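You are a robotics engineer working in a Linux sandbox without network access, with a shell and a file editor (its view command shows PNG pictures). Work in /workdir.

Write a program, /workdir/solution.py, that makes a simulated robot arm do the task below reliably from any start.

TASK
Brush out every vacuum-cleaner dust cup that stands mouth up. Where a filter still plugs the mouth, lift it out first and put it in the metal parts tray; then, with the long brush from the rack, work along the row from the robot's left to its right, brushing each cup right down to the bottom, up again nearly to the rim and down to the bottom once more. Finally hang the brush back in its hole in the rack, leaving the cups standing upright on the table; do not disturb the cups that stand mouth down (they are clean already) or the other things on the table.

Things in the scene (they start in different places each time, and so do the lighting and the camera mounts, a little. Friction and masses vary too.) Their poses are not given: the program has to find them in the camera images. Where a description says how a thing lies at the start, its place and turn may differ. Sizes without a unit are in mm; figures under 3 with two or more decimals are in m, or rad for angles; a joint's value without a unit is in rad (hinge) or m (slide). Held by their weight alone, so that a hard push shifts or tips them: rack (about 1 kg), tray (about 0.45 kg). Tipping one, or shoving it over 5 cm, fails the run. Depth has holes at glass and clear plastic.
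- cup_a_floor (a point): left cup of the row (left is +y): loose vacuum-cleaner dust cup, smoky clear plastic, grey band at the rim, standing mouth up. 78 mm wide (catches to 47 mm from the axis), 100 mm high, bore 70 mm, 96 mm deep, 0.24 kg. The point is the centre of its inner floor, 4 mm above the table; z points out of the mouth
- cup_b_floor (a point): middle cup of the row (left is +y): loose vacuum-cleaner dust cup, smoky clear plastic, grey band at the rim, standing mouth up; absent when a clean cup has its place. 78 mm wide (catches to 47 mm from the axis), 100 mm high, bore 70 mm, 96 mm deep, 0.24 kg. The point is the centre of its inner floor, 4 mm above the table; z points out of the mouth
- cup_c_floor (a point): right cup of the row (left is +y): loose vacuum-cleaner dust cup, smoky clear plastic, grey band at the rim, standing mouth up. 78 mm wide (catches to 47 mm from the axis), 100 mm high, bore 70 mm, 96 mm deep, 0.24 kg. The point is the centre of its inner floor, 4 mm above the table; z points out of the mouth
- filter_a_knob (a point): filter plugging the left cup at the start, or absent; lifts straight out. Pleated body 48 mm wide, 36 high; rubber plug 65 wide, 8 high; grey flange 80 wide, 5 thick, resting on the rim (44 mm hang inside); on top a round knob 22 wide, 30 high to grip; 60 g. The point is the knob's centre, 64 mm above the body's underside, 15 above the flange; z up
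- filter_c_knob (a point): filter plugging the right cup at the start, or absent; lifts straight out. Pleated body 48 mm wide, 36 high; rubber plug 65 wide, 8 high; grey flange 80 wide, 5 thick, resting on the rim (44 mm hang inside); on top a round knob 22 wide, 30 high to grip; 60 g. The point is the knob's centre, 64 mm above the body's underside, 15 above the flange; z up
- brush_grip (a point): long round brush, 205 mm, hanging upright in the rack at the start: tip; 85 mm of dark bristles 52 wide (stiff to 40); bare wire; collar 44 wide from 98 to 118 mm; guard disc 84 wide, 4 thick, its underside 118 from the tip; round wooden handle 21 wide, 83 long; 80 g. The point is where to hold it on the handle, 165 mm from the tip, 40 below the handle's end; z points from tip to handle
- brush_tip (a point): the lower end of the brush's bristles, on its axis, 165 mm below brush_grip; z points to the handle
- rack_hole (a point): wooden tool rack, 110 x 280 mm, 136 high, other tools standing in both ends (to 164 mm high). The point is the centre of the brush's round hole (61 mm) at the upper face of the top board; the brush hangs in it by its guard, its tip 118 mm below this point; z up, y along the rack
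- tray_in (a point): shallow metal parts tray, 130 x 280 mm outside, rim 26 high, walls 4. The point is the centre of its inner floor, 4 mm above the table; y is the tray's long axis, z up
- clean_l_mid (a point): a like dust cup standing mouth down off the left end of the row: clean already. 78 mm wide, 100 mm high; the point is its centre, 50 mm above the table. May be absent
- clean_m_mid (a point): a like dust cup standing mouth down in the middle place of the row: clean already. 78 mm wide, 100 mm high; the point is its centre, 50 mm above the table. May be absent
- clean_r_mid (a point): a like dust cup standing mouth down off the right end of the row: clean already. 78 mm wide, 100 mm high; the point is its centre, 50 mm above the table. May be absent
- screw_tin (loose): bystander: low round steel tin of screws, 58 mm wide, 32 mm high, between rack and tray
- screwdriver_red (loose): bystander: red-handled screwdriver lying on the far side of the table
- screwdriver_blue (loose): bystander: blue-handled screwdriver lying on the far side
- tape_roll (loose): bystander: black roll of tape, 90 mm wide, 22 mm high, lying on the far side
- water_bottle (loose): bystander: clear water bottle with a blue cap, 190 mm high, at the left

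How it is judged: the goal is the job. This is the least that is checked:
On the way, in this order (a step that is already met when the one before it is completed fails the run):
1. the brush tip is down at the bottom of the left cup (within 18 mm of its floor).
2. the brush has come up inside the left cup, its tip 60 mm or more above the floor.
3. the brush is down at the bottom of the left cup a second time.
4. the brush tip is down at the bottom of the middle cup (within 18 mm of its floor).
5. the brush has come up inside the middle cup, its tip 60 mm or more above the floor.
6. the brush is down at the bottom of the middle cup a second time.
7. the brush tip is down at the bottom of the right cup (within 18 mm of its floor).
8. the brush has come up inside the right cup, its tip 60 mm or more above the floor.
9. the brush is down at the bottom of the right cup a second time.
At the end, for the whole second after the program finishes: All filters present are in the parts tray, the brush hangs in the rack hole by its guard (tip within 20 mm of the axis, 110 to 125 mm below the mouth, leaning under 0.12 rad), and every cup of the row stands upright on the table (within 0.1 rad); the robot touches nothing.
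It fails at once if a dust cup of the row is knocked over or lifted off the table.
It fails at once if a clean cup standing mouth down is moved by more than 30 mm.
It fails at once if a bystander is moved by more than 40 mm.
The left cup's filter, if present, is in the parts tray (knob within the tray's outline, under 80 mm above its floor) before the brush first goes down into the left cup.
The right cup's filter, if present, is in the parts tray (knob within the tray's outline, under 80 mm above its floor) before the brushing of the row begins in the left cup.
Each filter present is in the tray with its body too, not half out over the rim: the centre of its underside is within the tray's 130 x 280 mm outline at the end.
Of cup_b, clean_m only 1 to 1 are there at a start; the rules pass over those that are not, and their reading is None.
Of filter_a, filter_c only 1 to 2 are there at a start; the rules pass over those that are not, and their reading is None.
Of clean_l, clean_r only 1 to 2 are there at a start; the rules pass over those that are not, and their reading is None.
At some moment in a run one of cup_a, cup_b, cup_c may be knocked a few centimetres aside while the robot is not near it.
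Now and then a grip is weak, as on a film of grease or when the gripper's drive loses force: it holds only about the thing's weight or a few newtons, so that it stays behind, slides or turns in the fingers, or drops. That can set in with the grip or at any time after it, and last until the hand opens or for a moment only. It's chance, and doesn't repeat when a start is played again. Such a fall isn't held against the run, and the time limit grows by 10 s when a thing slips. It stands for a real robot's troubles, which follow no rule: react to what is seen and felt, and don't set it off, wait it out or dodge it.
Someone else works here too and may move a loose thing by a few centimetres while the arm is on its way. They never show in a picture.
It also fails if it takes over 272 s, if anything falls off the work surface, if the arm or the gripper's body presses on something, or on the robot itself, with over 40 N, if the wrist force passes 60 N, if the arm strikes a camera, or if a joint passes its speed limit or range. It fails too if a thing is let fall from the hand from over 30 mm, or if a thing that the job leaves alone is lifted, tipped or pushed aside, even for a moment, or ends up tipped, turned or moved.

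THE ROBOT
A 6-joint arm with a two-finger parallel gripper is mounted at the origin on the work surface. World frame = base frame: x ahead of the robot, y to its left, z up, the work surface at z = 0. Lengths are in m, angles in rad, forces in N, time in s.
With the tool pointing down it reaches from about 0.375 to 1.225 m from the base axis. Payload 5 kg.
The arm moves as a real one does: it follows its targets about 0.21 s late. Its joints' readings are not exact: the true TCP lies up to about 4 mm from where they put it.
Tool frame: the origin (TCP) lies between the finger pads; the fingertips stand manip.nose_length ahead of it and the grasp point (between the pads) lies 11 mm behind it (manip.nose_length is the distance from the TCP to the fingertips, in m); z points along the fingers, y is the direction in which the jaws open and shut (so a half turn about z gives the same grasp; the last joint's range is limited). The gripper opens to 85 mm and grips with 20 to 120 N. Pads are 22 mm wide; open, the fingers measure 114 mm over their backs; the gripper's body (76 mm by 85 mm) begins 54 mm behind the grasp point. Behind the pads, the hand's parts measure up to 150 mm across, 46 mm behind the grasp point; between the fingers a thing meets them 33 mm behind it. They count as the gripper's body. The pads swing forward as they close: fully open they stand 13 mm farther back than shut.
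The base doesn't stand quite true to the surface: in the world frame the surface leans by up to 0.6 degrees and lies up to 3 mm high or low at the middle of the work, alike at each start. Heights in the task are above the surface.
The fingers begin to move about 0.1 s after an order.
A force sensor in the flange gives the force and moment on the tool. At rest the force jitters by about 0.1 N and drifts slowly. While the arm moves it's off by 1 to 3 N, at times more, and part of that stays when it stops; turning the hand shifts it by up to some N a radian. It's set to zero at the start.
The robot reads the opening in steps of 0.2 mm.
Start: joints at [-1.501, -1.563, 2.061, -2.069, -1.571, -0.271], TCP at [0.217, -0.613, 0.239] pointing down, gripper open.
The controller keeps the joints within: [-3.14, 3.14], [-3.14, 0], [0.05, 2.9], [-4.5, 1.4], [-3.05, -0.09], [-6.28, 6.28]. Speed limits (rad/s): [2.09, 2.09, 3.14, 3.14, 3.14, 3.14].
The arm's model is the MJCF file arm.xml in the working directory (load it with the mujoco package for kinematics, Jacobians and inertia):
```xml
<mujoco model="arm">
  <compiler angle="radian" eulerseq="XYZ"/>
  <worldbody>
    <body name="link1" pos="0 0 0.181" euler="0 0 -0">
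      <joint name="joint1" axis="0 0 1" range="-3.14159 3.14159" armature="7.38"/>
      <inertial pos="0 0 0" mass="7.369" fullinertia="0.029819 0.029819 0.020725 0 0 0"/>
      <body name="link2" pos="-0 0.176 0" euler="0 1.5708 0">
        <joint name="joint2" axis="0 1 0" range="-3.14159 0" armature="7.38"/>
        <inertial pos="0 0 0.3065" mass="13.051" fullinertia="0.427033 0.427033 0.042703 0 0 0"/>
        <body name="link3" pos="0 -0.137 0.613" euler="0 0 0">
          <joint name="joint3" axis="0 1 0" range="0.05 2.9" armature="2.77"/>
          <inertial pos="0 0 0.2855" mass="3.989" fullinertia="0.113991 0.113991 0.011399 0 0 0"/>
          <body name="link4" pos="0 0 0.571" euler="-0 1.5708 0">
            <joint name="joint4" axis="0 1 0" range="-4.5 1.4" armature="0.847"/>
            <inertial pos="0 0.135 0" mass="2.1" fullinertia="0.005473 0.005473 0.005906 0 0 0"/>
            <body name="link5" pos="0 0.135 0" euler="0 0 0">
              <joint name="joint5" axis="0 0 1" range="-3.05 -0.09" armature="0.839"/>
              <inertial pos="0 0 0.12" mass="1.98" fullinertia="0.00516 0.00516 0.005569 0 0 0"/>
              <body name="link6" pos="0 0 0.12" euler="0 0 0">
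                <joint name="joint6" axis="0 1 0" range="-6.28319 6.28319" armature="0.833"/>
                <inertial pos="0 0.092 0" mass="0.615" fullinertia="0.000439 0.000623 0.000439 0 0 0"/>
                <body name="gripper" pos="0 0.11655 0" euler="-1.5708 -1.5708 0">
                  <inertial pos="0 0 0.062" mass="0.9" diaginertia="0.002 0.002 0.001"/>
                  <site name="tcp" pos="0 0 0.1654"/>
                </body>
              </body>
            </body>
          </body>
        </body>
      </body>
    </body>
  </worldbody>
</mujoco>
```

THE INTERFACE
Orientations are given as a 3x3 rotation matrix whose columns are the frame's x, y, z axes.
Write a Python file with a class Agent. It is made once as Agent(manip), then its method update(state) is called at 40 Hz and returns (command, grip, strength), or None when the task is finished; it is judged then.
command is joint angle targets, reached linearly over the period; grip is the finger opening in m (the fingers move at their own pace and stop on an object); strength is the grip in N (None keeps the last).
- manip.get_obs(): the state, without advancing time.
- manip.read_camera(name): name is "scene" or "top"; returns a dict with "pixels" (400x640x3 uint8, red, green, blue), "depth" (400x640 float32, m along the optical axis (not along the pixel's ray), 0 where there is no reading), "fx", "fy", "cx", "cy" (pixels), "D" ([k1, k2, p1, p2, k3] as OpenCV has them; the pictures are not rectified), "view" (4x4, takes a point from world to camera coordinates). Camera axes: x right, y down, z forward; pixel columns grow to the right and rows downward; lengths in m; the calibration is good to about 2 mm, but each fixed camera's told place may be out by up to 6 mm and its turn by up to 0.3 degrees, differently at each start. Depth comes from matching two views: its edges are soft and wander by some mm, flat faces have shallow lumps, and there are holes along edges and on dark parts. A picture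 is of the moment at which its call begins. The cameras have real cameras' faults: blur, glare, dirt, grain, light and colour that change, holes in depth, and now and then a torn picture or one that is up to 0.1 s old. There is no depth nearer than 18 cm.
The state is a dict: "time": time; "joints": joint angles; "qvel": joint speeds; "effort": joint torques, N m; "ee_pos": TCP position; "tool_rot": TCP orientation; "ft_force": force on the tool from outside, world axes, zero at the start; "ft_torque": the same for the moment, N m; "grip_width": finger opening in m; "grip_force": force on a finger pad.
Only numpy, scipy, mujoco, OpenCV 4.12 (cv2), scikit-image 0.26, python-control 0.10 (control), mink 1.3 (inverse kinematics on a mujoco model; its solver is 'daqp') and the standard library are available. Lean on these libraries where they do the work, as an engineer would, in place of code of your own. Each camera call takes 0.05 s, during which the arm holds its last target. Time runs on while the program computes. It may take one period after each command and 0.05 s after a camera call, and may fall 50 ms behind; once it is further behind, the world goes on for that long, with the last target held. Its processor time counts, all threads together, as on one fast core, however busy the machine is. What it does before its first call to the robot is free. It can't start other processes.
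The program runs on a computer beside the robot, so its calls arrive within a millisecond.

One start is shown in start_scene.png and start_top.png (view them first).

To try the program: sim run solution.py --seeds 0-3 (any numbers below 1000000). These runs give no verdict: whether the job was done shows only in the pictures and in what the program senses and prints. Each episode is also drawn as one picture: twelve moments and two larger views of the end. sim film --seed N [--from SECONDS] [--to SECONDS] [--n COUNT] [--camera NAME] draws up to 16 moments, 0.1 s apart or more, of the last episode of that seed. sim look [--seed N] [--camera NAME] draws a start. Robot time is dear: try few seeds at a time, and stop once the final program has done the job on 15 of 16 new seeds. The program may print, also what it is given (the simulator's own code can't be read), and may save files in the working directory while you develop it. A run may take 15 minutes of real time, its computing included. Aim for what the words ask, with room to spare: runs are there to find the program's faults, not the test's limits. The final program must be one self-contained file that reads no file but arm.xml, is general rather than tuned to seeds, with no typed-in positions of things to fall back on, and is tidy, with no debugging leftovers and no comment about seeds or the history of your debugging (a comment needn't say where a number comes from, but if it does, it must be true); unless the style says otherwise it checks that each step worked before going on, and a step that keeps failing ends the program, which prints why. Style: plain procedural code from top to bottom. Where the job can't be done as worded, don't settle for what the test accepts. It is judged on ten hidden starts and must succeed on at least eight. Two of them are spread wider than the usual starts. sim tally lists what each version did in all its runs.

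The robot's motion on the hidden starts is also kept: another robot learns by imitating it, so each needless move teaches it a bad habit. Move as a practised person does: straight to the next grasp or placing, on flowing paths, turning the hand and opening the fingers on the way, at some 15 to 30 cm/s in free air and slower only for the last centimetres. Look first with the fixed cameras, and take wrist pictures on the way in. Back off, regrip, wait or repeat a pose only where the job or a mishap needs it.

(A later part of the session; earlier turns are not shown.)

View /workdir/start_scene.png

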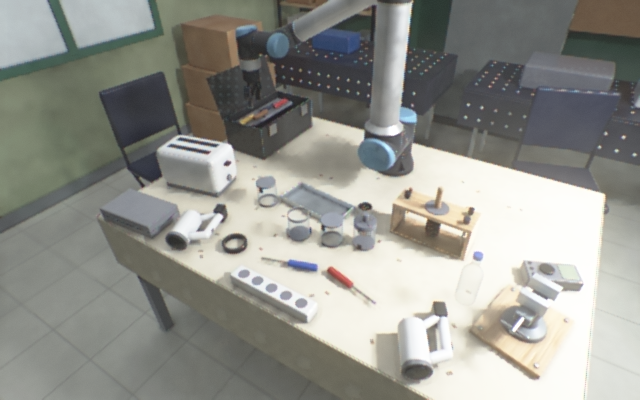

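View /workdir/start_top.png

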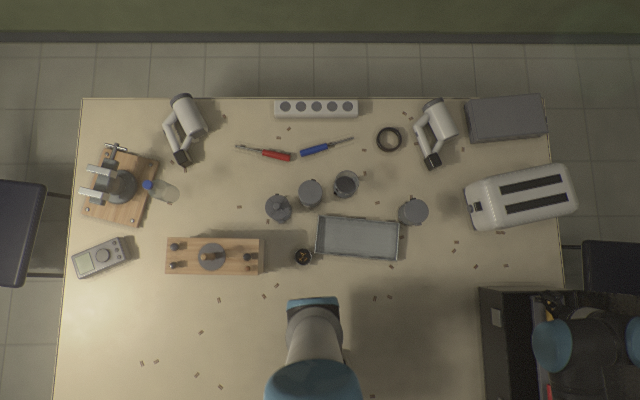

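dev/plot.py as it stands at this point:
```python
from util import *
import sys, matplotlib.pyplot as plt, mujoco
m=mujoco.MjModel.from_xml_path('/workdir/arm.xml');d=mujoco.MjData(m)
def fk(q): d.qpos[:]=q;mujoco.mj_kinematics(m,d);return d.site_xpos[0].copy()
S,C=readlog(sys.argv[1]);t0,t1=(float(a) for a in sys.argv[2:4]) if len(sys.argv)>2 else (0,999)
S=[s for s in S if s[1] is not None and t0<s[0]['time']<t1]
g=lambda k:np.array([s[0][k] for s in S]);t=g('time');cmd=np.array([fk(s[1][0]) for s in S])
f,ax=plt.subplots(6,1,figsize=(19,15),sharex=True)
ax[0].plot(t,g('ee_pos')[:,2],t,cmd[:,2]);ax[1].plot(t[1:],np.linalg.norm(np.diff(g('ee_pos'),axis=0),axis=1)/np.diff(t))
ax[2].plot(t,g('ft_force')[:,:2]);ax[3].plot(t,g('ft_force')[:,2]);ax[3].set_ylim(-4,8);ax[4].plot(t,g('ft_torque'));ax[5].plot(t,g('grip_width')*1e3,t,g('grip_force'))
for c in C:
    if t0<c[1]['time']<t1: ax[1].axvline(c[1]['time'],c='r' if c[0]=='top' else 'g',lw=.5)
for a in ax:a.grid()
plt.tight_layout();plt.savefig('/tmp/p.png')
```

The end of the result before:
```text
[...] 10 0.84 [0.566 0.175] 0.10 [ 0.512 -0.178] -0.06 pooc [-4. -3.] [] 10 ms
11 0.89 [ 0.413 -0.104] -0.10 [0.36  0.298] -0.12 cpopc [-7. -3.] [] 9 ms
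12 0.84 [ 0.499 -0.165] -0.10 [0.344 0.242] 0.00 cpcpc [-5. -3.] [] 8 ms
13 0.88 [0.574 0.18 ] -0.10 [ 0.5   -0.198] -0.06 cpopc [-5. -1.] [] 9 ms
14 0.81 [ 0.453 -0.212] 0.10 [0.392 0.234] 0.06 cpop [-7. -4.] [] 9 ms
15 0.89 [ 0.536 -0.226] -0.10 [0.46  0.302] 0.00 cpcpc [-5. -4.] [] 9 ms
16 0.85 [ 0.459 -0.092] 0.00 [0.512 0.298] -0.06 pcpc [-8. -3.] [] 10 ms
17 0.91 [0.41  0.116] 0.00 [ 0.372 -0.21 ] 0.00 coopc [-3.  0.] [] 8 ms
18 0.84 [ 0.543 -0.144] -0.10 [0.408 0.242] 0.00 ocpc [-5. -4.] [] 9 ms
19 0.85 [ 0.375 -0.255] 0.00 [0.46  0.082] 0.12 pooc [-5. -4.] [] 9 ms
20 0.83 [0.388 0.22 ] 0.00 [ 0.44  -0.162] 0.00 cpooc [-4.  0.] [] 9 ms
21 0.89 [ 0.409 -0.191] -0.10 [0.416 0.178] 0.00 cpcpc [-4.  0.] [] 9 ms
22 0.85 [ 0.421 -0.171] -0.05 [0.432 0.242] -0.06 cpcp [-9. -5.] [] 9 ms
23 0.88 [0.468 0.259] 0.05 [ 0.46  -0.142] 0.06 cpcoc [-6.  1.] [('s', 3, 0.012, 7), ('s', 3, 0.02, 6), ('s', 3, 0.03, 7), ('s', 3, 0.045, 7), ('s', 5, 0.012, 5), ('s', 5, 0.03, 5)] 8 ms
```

```bash
cd /workdir; df -h . | tail -1; mkdir -p old; mv logs old/; cat > dev/logger.py <<'E'

import os as _os, time as _time, pickle as _pk, builtins as _b
_Inner = Agent
_now = [0.0]
def print(*a): _b.print('%.1f' % _now[0], *a)
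_np = np.set_printoptions(precision=3, suppress=True, linewidth=200)
_track, _see, _feel, _align, _ff, _close = track, see_brush_grip, feel, align_hand, find_fallen, close_hand
def track(world, thing, view):
    old = thing.xy; r = _track(world, thing, view)
    if r: print('  moved', thing.kind, view.camera.name, old, ((thing.xy - old) * 1e3).round())
    return r
def see_brush_grip(*a):
    r = _see(*a)
    if r is not None: print('  grip', r)
    return r
def feel(bot):
    r = yield from _feel(bot)
    if bot.held_width or r: _ev.append('%.1f:%s' % (_now[0], r and round(r * 1e3, 1)))
    return r
def find_fallen(*a):
    r = _ff(*a); print('  fallen', r); return r
_ev = []
class _M:
    def __init__(s, m, d): s.m, s.d, s.nose_length, s.k = m, d, m.nose_length, 0
    def get_obs(s): return s.m.get_obs()
    def read_camera(s, n):
        st = s.m.get_obs(); c = s.m.read_camera(n); s.k += 1
        with open(f'{s.d}/{s.k:04d}.pkl', 'wb') as f: _pk.dump((n, st, dict(c, depth=(c['depth'] * 1e4).clip(0, 65000).astype(np.uint16))), f)
        return c
class Agent:
    def __init__(s, manip):
        d = f'logs/{int(_time.time()) % 100000}_{np.random.default_rng().integers(1000)}'; _os.makedirs(d); print('LOG', d)
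        s.f = open(d + '/st', 'wb', buffering=0); s.a = _Inner(_M(manip, d))
    def update(s, st):
        _now[0] = st['time']
        out = s.a.update(st)
        if out is not None and 'inject' in globals(): out = inject(s.a.bot, st, out)
        _pk.dump((st, out), s.f)
        if out is None: print('contacts', *_ev, 'offset', s.a.bot.offset * 1e3, np.std(s.a.bot.sightings, 0) * 1e3, len(s.a.bot.sightings))
        return out
E
cat >> dev/util.py <<'E'
def readlog(d):
    S=[];C=[];d='/workdir/'+d
    with open(d+'/st','rb') as h:
        while True:
            try: S.append(pickle.load(h))
            except Exception: break
    for f in sorted(glob.glob(d+'/*.pkl')):
        n,st,c=pickle.load(open(f,'rb'));c['depth']=c['depth'].astype(np.float32)/1e4;C.append((n,st,c))
    return S,C
E
cat > dev/run.sh <<'E'
cd /workdir; cat solution.py dev/logger.py $2 > dev/live.py; sim run dev/live.py --seeds $1 | grep -v "^  printed"
E
time bash dev/run.sh 0-3
```

```text
/dev/vda        252G  3.1G   79G   4% /
seed 0: ran (38.36 s, 0.86 s of it while the program computed)
  peaks (forces smoothed over 0.04 s; joint_speed as a share of its limit): {'wrist_N': 21.48, 'joint_speed': 0.31}
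    0.0 LOG logs/14930_769
    17.7 the brush has slid in the fingers and is gripped afresh
    37.0 done: 1 filter(s) in the tray, 3 cups brushed, the brush hangs in the rack
    37.0 contacts 7.6:65.9 15.5:170.0 17.7:None 20.5:169.5 23.7:169.5 25.7:169.4 29.0:169.7 31.0:169.6 35.8:183.5 offset [2.  0.5 0. ] [0.433 1.118 0.   ] 4
seed 1: ran (38.86 s, 0.86 s of it while the program computed)
  peaks (forces smoothed over 0.04 s; joint_speed as a share of its limit): {'wrist_N': 20.95, 'joint_speed': 0.32}
    0.0 LOG logs/14930_936
    19.2 the brush slipped from the fingers
    28.8   grip [ 0.189 -0.04  -0.006]
    37.5 done: 2 filter(s) in the tray, 2 cups brushed, the brush hangs in the rack
    37.5 contacts 8.1:65.7 14.1:65.8 25.7:169.8 27.7:169.7 31.2:169.9 33.1:169.8 36.3:183.9 offset [-5.5  3.   0. ] [0.745 2.23  0.   ] 6
seed 2: ran (38.67 s, 0.87 s of it while the program computed)
  peaks (forces smoothed over 0.04 s; joint_speed as a share of its limit): {'wrist_N': 21.99, 'joint_speed': 0.31}; upsets: ['tray was moved 19 mm at 6.8 s']
    0.0 LOG logs/14930_590
    6.8   moved tray scene [ 0.356 -0.238] [18. -7.]
    15.3   moved open top [0.646 0.289] [3. 2.]
    34.4   grip [ 0.176 -0.05   0.004]
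    37.3 done: 2 filter(s) in the tray, 2 cups brushed, the brush hangs in the rack
    37.3 contacts 8.3:66.0 16.9:66.0 24.5:169.9 26.5:169.9 30.3:170.1 32.3:169.9 36.1:184.0 offset [-1.  1.  0.] [0.926 1.6   0.   ] 7
seed 3: ran (36.23 s, 0.8 s of it while the program computed)
  peaks (forces smoothed over 0.04 s; joint_speed as a share of its limit): {'wrist_N': 20.22, 'joint_speed': 0.29}; upsets: ['cup_b was moved 25 mm at 3.8 s', 'cup_c knocked at 33.3 s']
    0.0 LOG logs/14930_857
    4.7   moved open scene [0.712 0.079] [-11.  23.]
    10.8   moved open top [0.701 0.102] [-3. -2.]
    34.9 done: 1 filter(s) in the tray, 3 cups brushed, the brush hangs in the rack
    34.9 contacts 9.0:65.9 17.9:169.8 19.9:169.6 22.8:169.8 24.8:169.7 28.4:170.0 30.4:169.9 33.6:184.0 offset [-1.  1.  0.] [1.549 4.363 0.   ] 5
seed 0 drawn, picture: /workdir/pics/film_31_0.png
seed 1 drawn, picture: /workdir/pics/film_31_1.png
seed 2 drawn, picture: /workdir/pics/film_31_2.png
seed 3 drawn, picture: /workdir/pics/film_31_3.png
4 run

real	1m27.308s
user	0m0.040s
sys	0m0.008s
```

```bash
cd /workdir/dev; python plot.py logs/14930_769; cp /tmp/p.png /tmp/p0.png; python plot.py logs/14930_936 15 38
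```

View /tmp/p0.png

View /tmp/p.png

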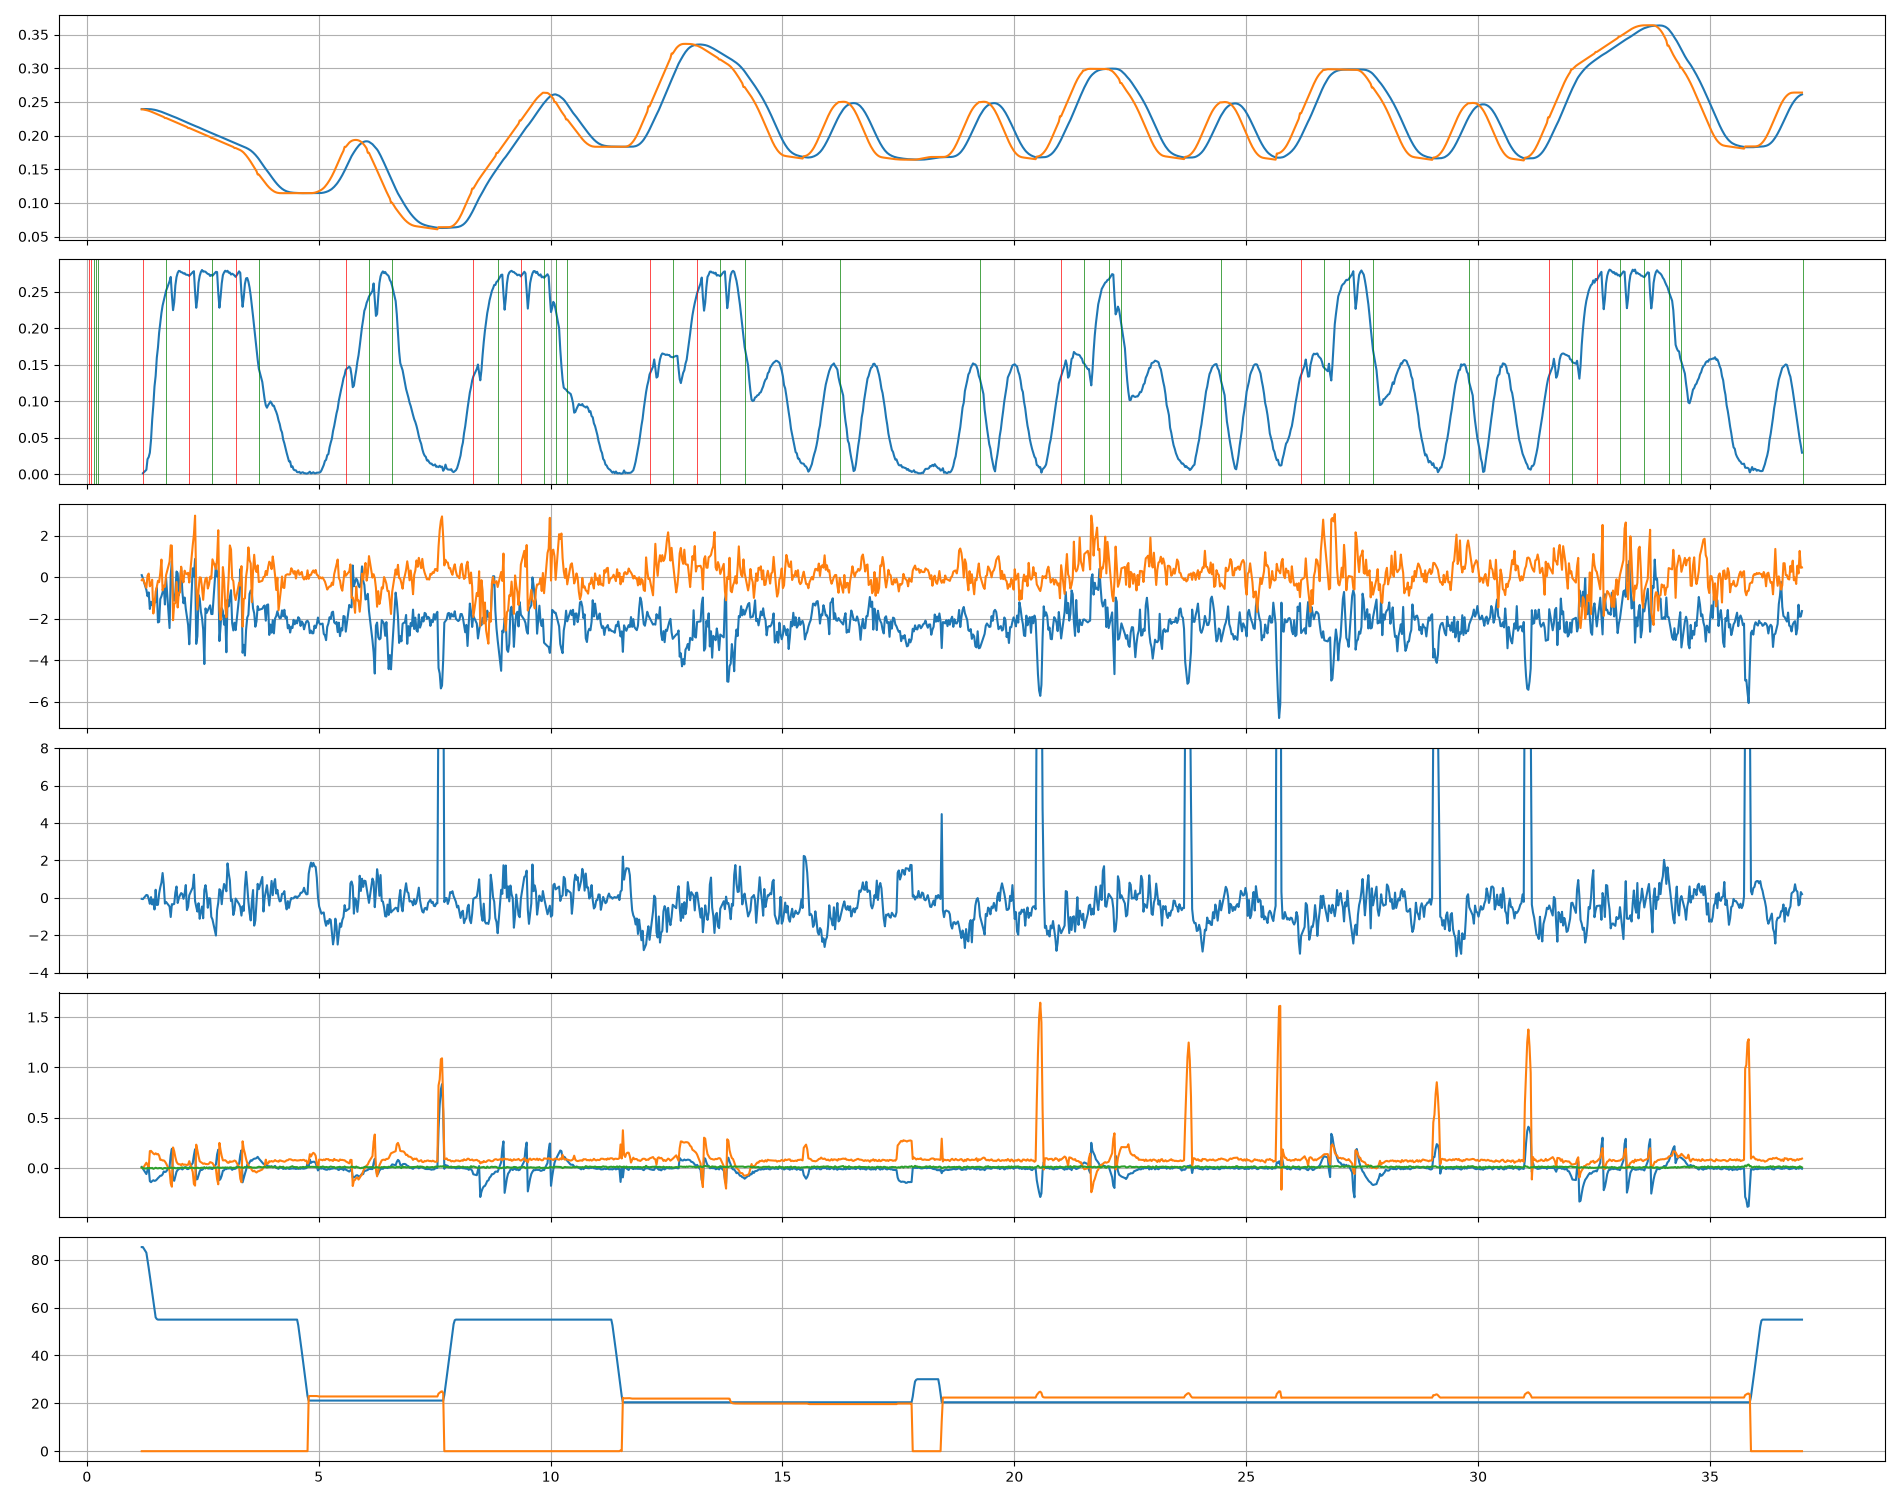

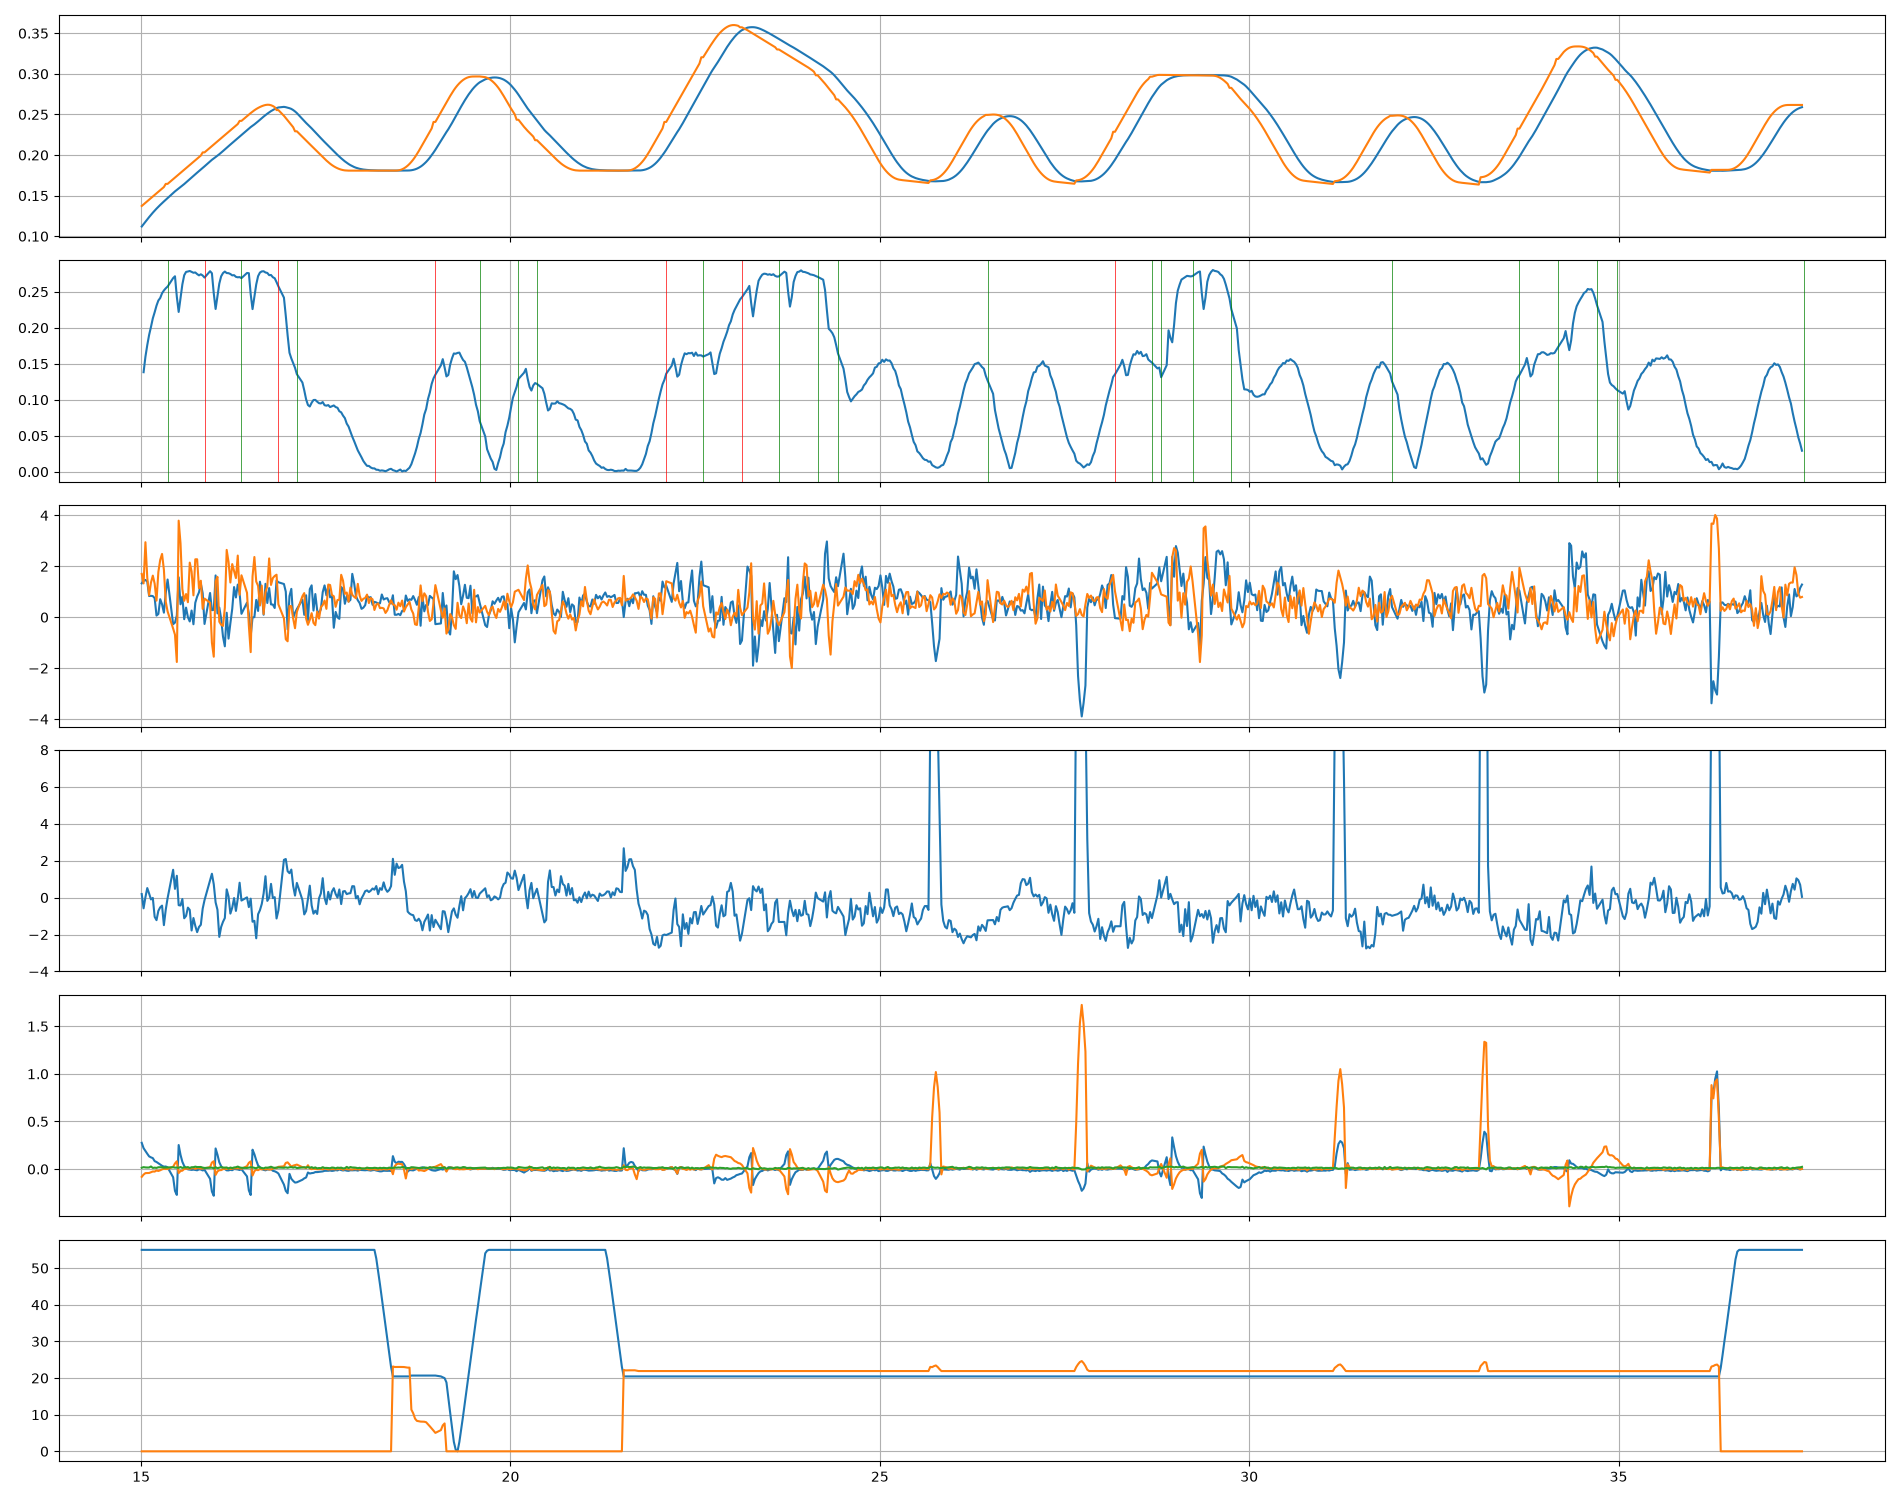

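```bash
cd /workdir; cat > dev/inj.py <<'E'

_rng = np.random.default_rng()
_I = dict(t0=None, until=-1, done=set(), acc=0, delay={'f': _rng.uniform(.7, 1.6), 'b': _rng.choice([1.3, 1.7, 2.1, 6.8, 7.3, 7.6])})
def inject(bot, st, out):
    kind = None if not bot.held_width else 'b' if bot.grip is not None else 'f'
    if kind is None: _I['t0'] = None
    elif _I['t0'] is None: _I['t0'] = st['time']
    elif kind in KINDS and kind not in _I['done'] and st['time'] > _I['t0'] + _I['delay'][kind]:
        _I['done'].add(kind); _I['until'] = st['time'] + .25; print('INJECT', kind, bot.pose[:3])
    return (out[0], .028, out[2]) if st['time'] < _I['until'] else out
KINDS = 'fb'
E
time bash dev/run.sh 4-7 dev/inj.py
```

```text
seed 4: stopped at 25.98 s: the force at the wrist passed 60 N (25.98 s, 1.35 s of it while the program computed)
  peaks (forces smoothed over 0.04 s; joint_speed as a share of its limit): {'wrist_N': 70.1, 'joint_speed': 0.3}
    0.0 LOG logs/15051_4
    6.3 INJECT f [ 0.564 -0.185  0.185]
    6.8 the filter slipped from the fingers
    10.5   fallen (array([ 0.47 , -0.193,  0.006]), array([-0.042, -0.062,  0.997]))
    25.4 INJECT b [0.612 0.126 0.28 ]
    25.9 the brush slipped from the fingers
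seed 5: ran (37.93 s, 0.88 s of it while the program computed)
  peaks (forces smoothed over 0.04 s; joint_speed as a share of its limit): {'wrist_N': 59.86, 'joint_speed': 0.31}
    0.0 LOG logs/15051_588
    5.6 INJECT f [ 0.589 -0.167  0.166]
    6.1 the filter slipped from the fingers
    22.8 INJECT b [0.535 0.02  0.245]
    23.2 the brush has slid in the fingers and is gripped afresh
    36.6 done: 1 filter(s) in the tray, 3 cups brushed, the brush hangs in the rack
    36.6 contacts 11.8:63.6 18.6:169.8 20.6:169.8 23.2:185.5 26.3:169.9 29.4:170.2 31.4:170.0 35.3:184.0 offset [-3.  1.  0.] [0.49  0.894 0.   ] 5
seed 6: ran (67.59 s, 2.57 s of it while the program computed)
  peaks (forces smoothed over 0.04 s; joint_speed as a share of its limit): {'wrist_N': 47.4, 'joint_speed': 0.31}; upsets: ['cup_a knocked at 19.8 s']
    0.0 LOG logs/15051_457
    6.8 INJECT f [0.6   0.228 0.173]
    7.3 the filter slipped from the fingers
    10.3   fallen (array([0.597, 0.208, 0.121]), array([ 0.116,  0.959, -0.26 ]))
    19.7   moved open top [0.6   0.229] [5. 1.]
    19.7   fallen None
    22.1   fallen (array([0.643, 0.367, 0.057]), array([-0.058, -0.008,  0.998]))
    36.8   fallen (array([ 0.458, -0.192,  0.027]), array([ 0.924, -0.133,  0.357]))
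    52.1 the brush has slid in the fingers and is gripped afresh
    60.5 INJECT b [ 0.633 -0.192  0.177]
    63.3   grip [ 0.187 -0.02  -0.002]
    64.1   grip [ 0.184 -0.04  -0.004]
    66.2 done: 2 filter(s) in the tray, 2 cups brushed, the brush hangs in the rack
    66.2 contacts 33.3:69.8 43.7:66.0 52.1:None 54.9:169.4 58.7:173.5 60.6:173.8 65.0:191.6 offset [-5.75  3.    0.  ] [1.202 1.509 0.   ] 8
seed 7: ran (56.09 s, 1.22 s of it while the program computed)
  peaks (forces smoothed over 0.04 s; joint_speed as a share of its limit): {'wrist_N': 34.41, 'joint_speed': 0.35}; upsets: ['cup_b knocked at 30.2 s']
    0.0 LOG logs/15051_603
    5.2 INJECT f [ 0.55  -0.267  0.177]
    5.7 the filter slipped from the fingers
    8.5   moved plugged scene [ 0.551 -0.27 ] [-8. -3.]
    10.0   moved plugged scene [ 0.542 -0.273] [-6. -4.]
    11.6   moved plugged scene [ 0.536 -0.277] [-9. -8.]
    15.0   moved open top [ 0.528 -0.285] [-2. -3.]
    28.6 INJECT b [0.624 0.184 0.297]
    29.0 the brush slipped from the fingers
    31.6   moved open top [0.6   0.029] [-49. -26.]
    31.6   fallen (array([0.61 , 0.107, 0.01 ]), array([0.058, 0.445, 0.894]))
    41.9 the brush has slid in the fingers and is gripped afresh
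    54.7 done: 1 filter(s) in the tray, 3 cups brushed, the brush hangs in the rack
    54.7 contacts 7.6:147.3 9.1:152.6 10.7:153.5 17.1:65.7 25.3:169.6 27.3:169.5 41.9:171.0 44.2:170.4 47.8:169.0 49.9:168.0 53.5:181.0 offset [-7.   0.5  0. ] [1.09  1.639 0.   ] 4
seed 4 drawn, picture: /workdir/pics/film_35_4.png
seed 5 drawn, picture: /workdir/pics/film_35_5.png
seed 6 drawn, picture: /workdir/pics/film_35_6.png
seed 7 drawn, picture: /workdir/pics/film_35_7.png
4 run

real	2m8.764s
user	0m0.030s
sys	0m0.014s
```

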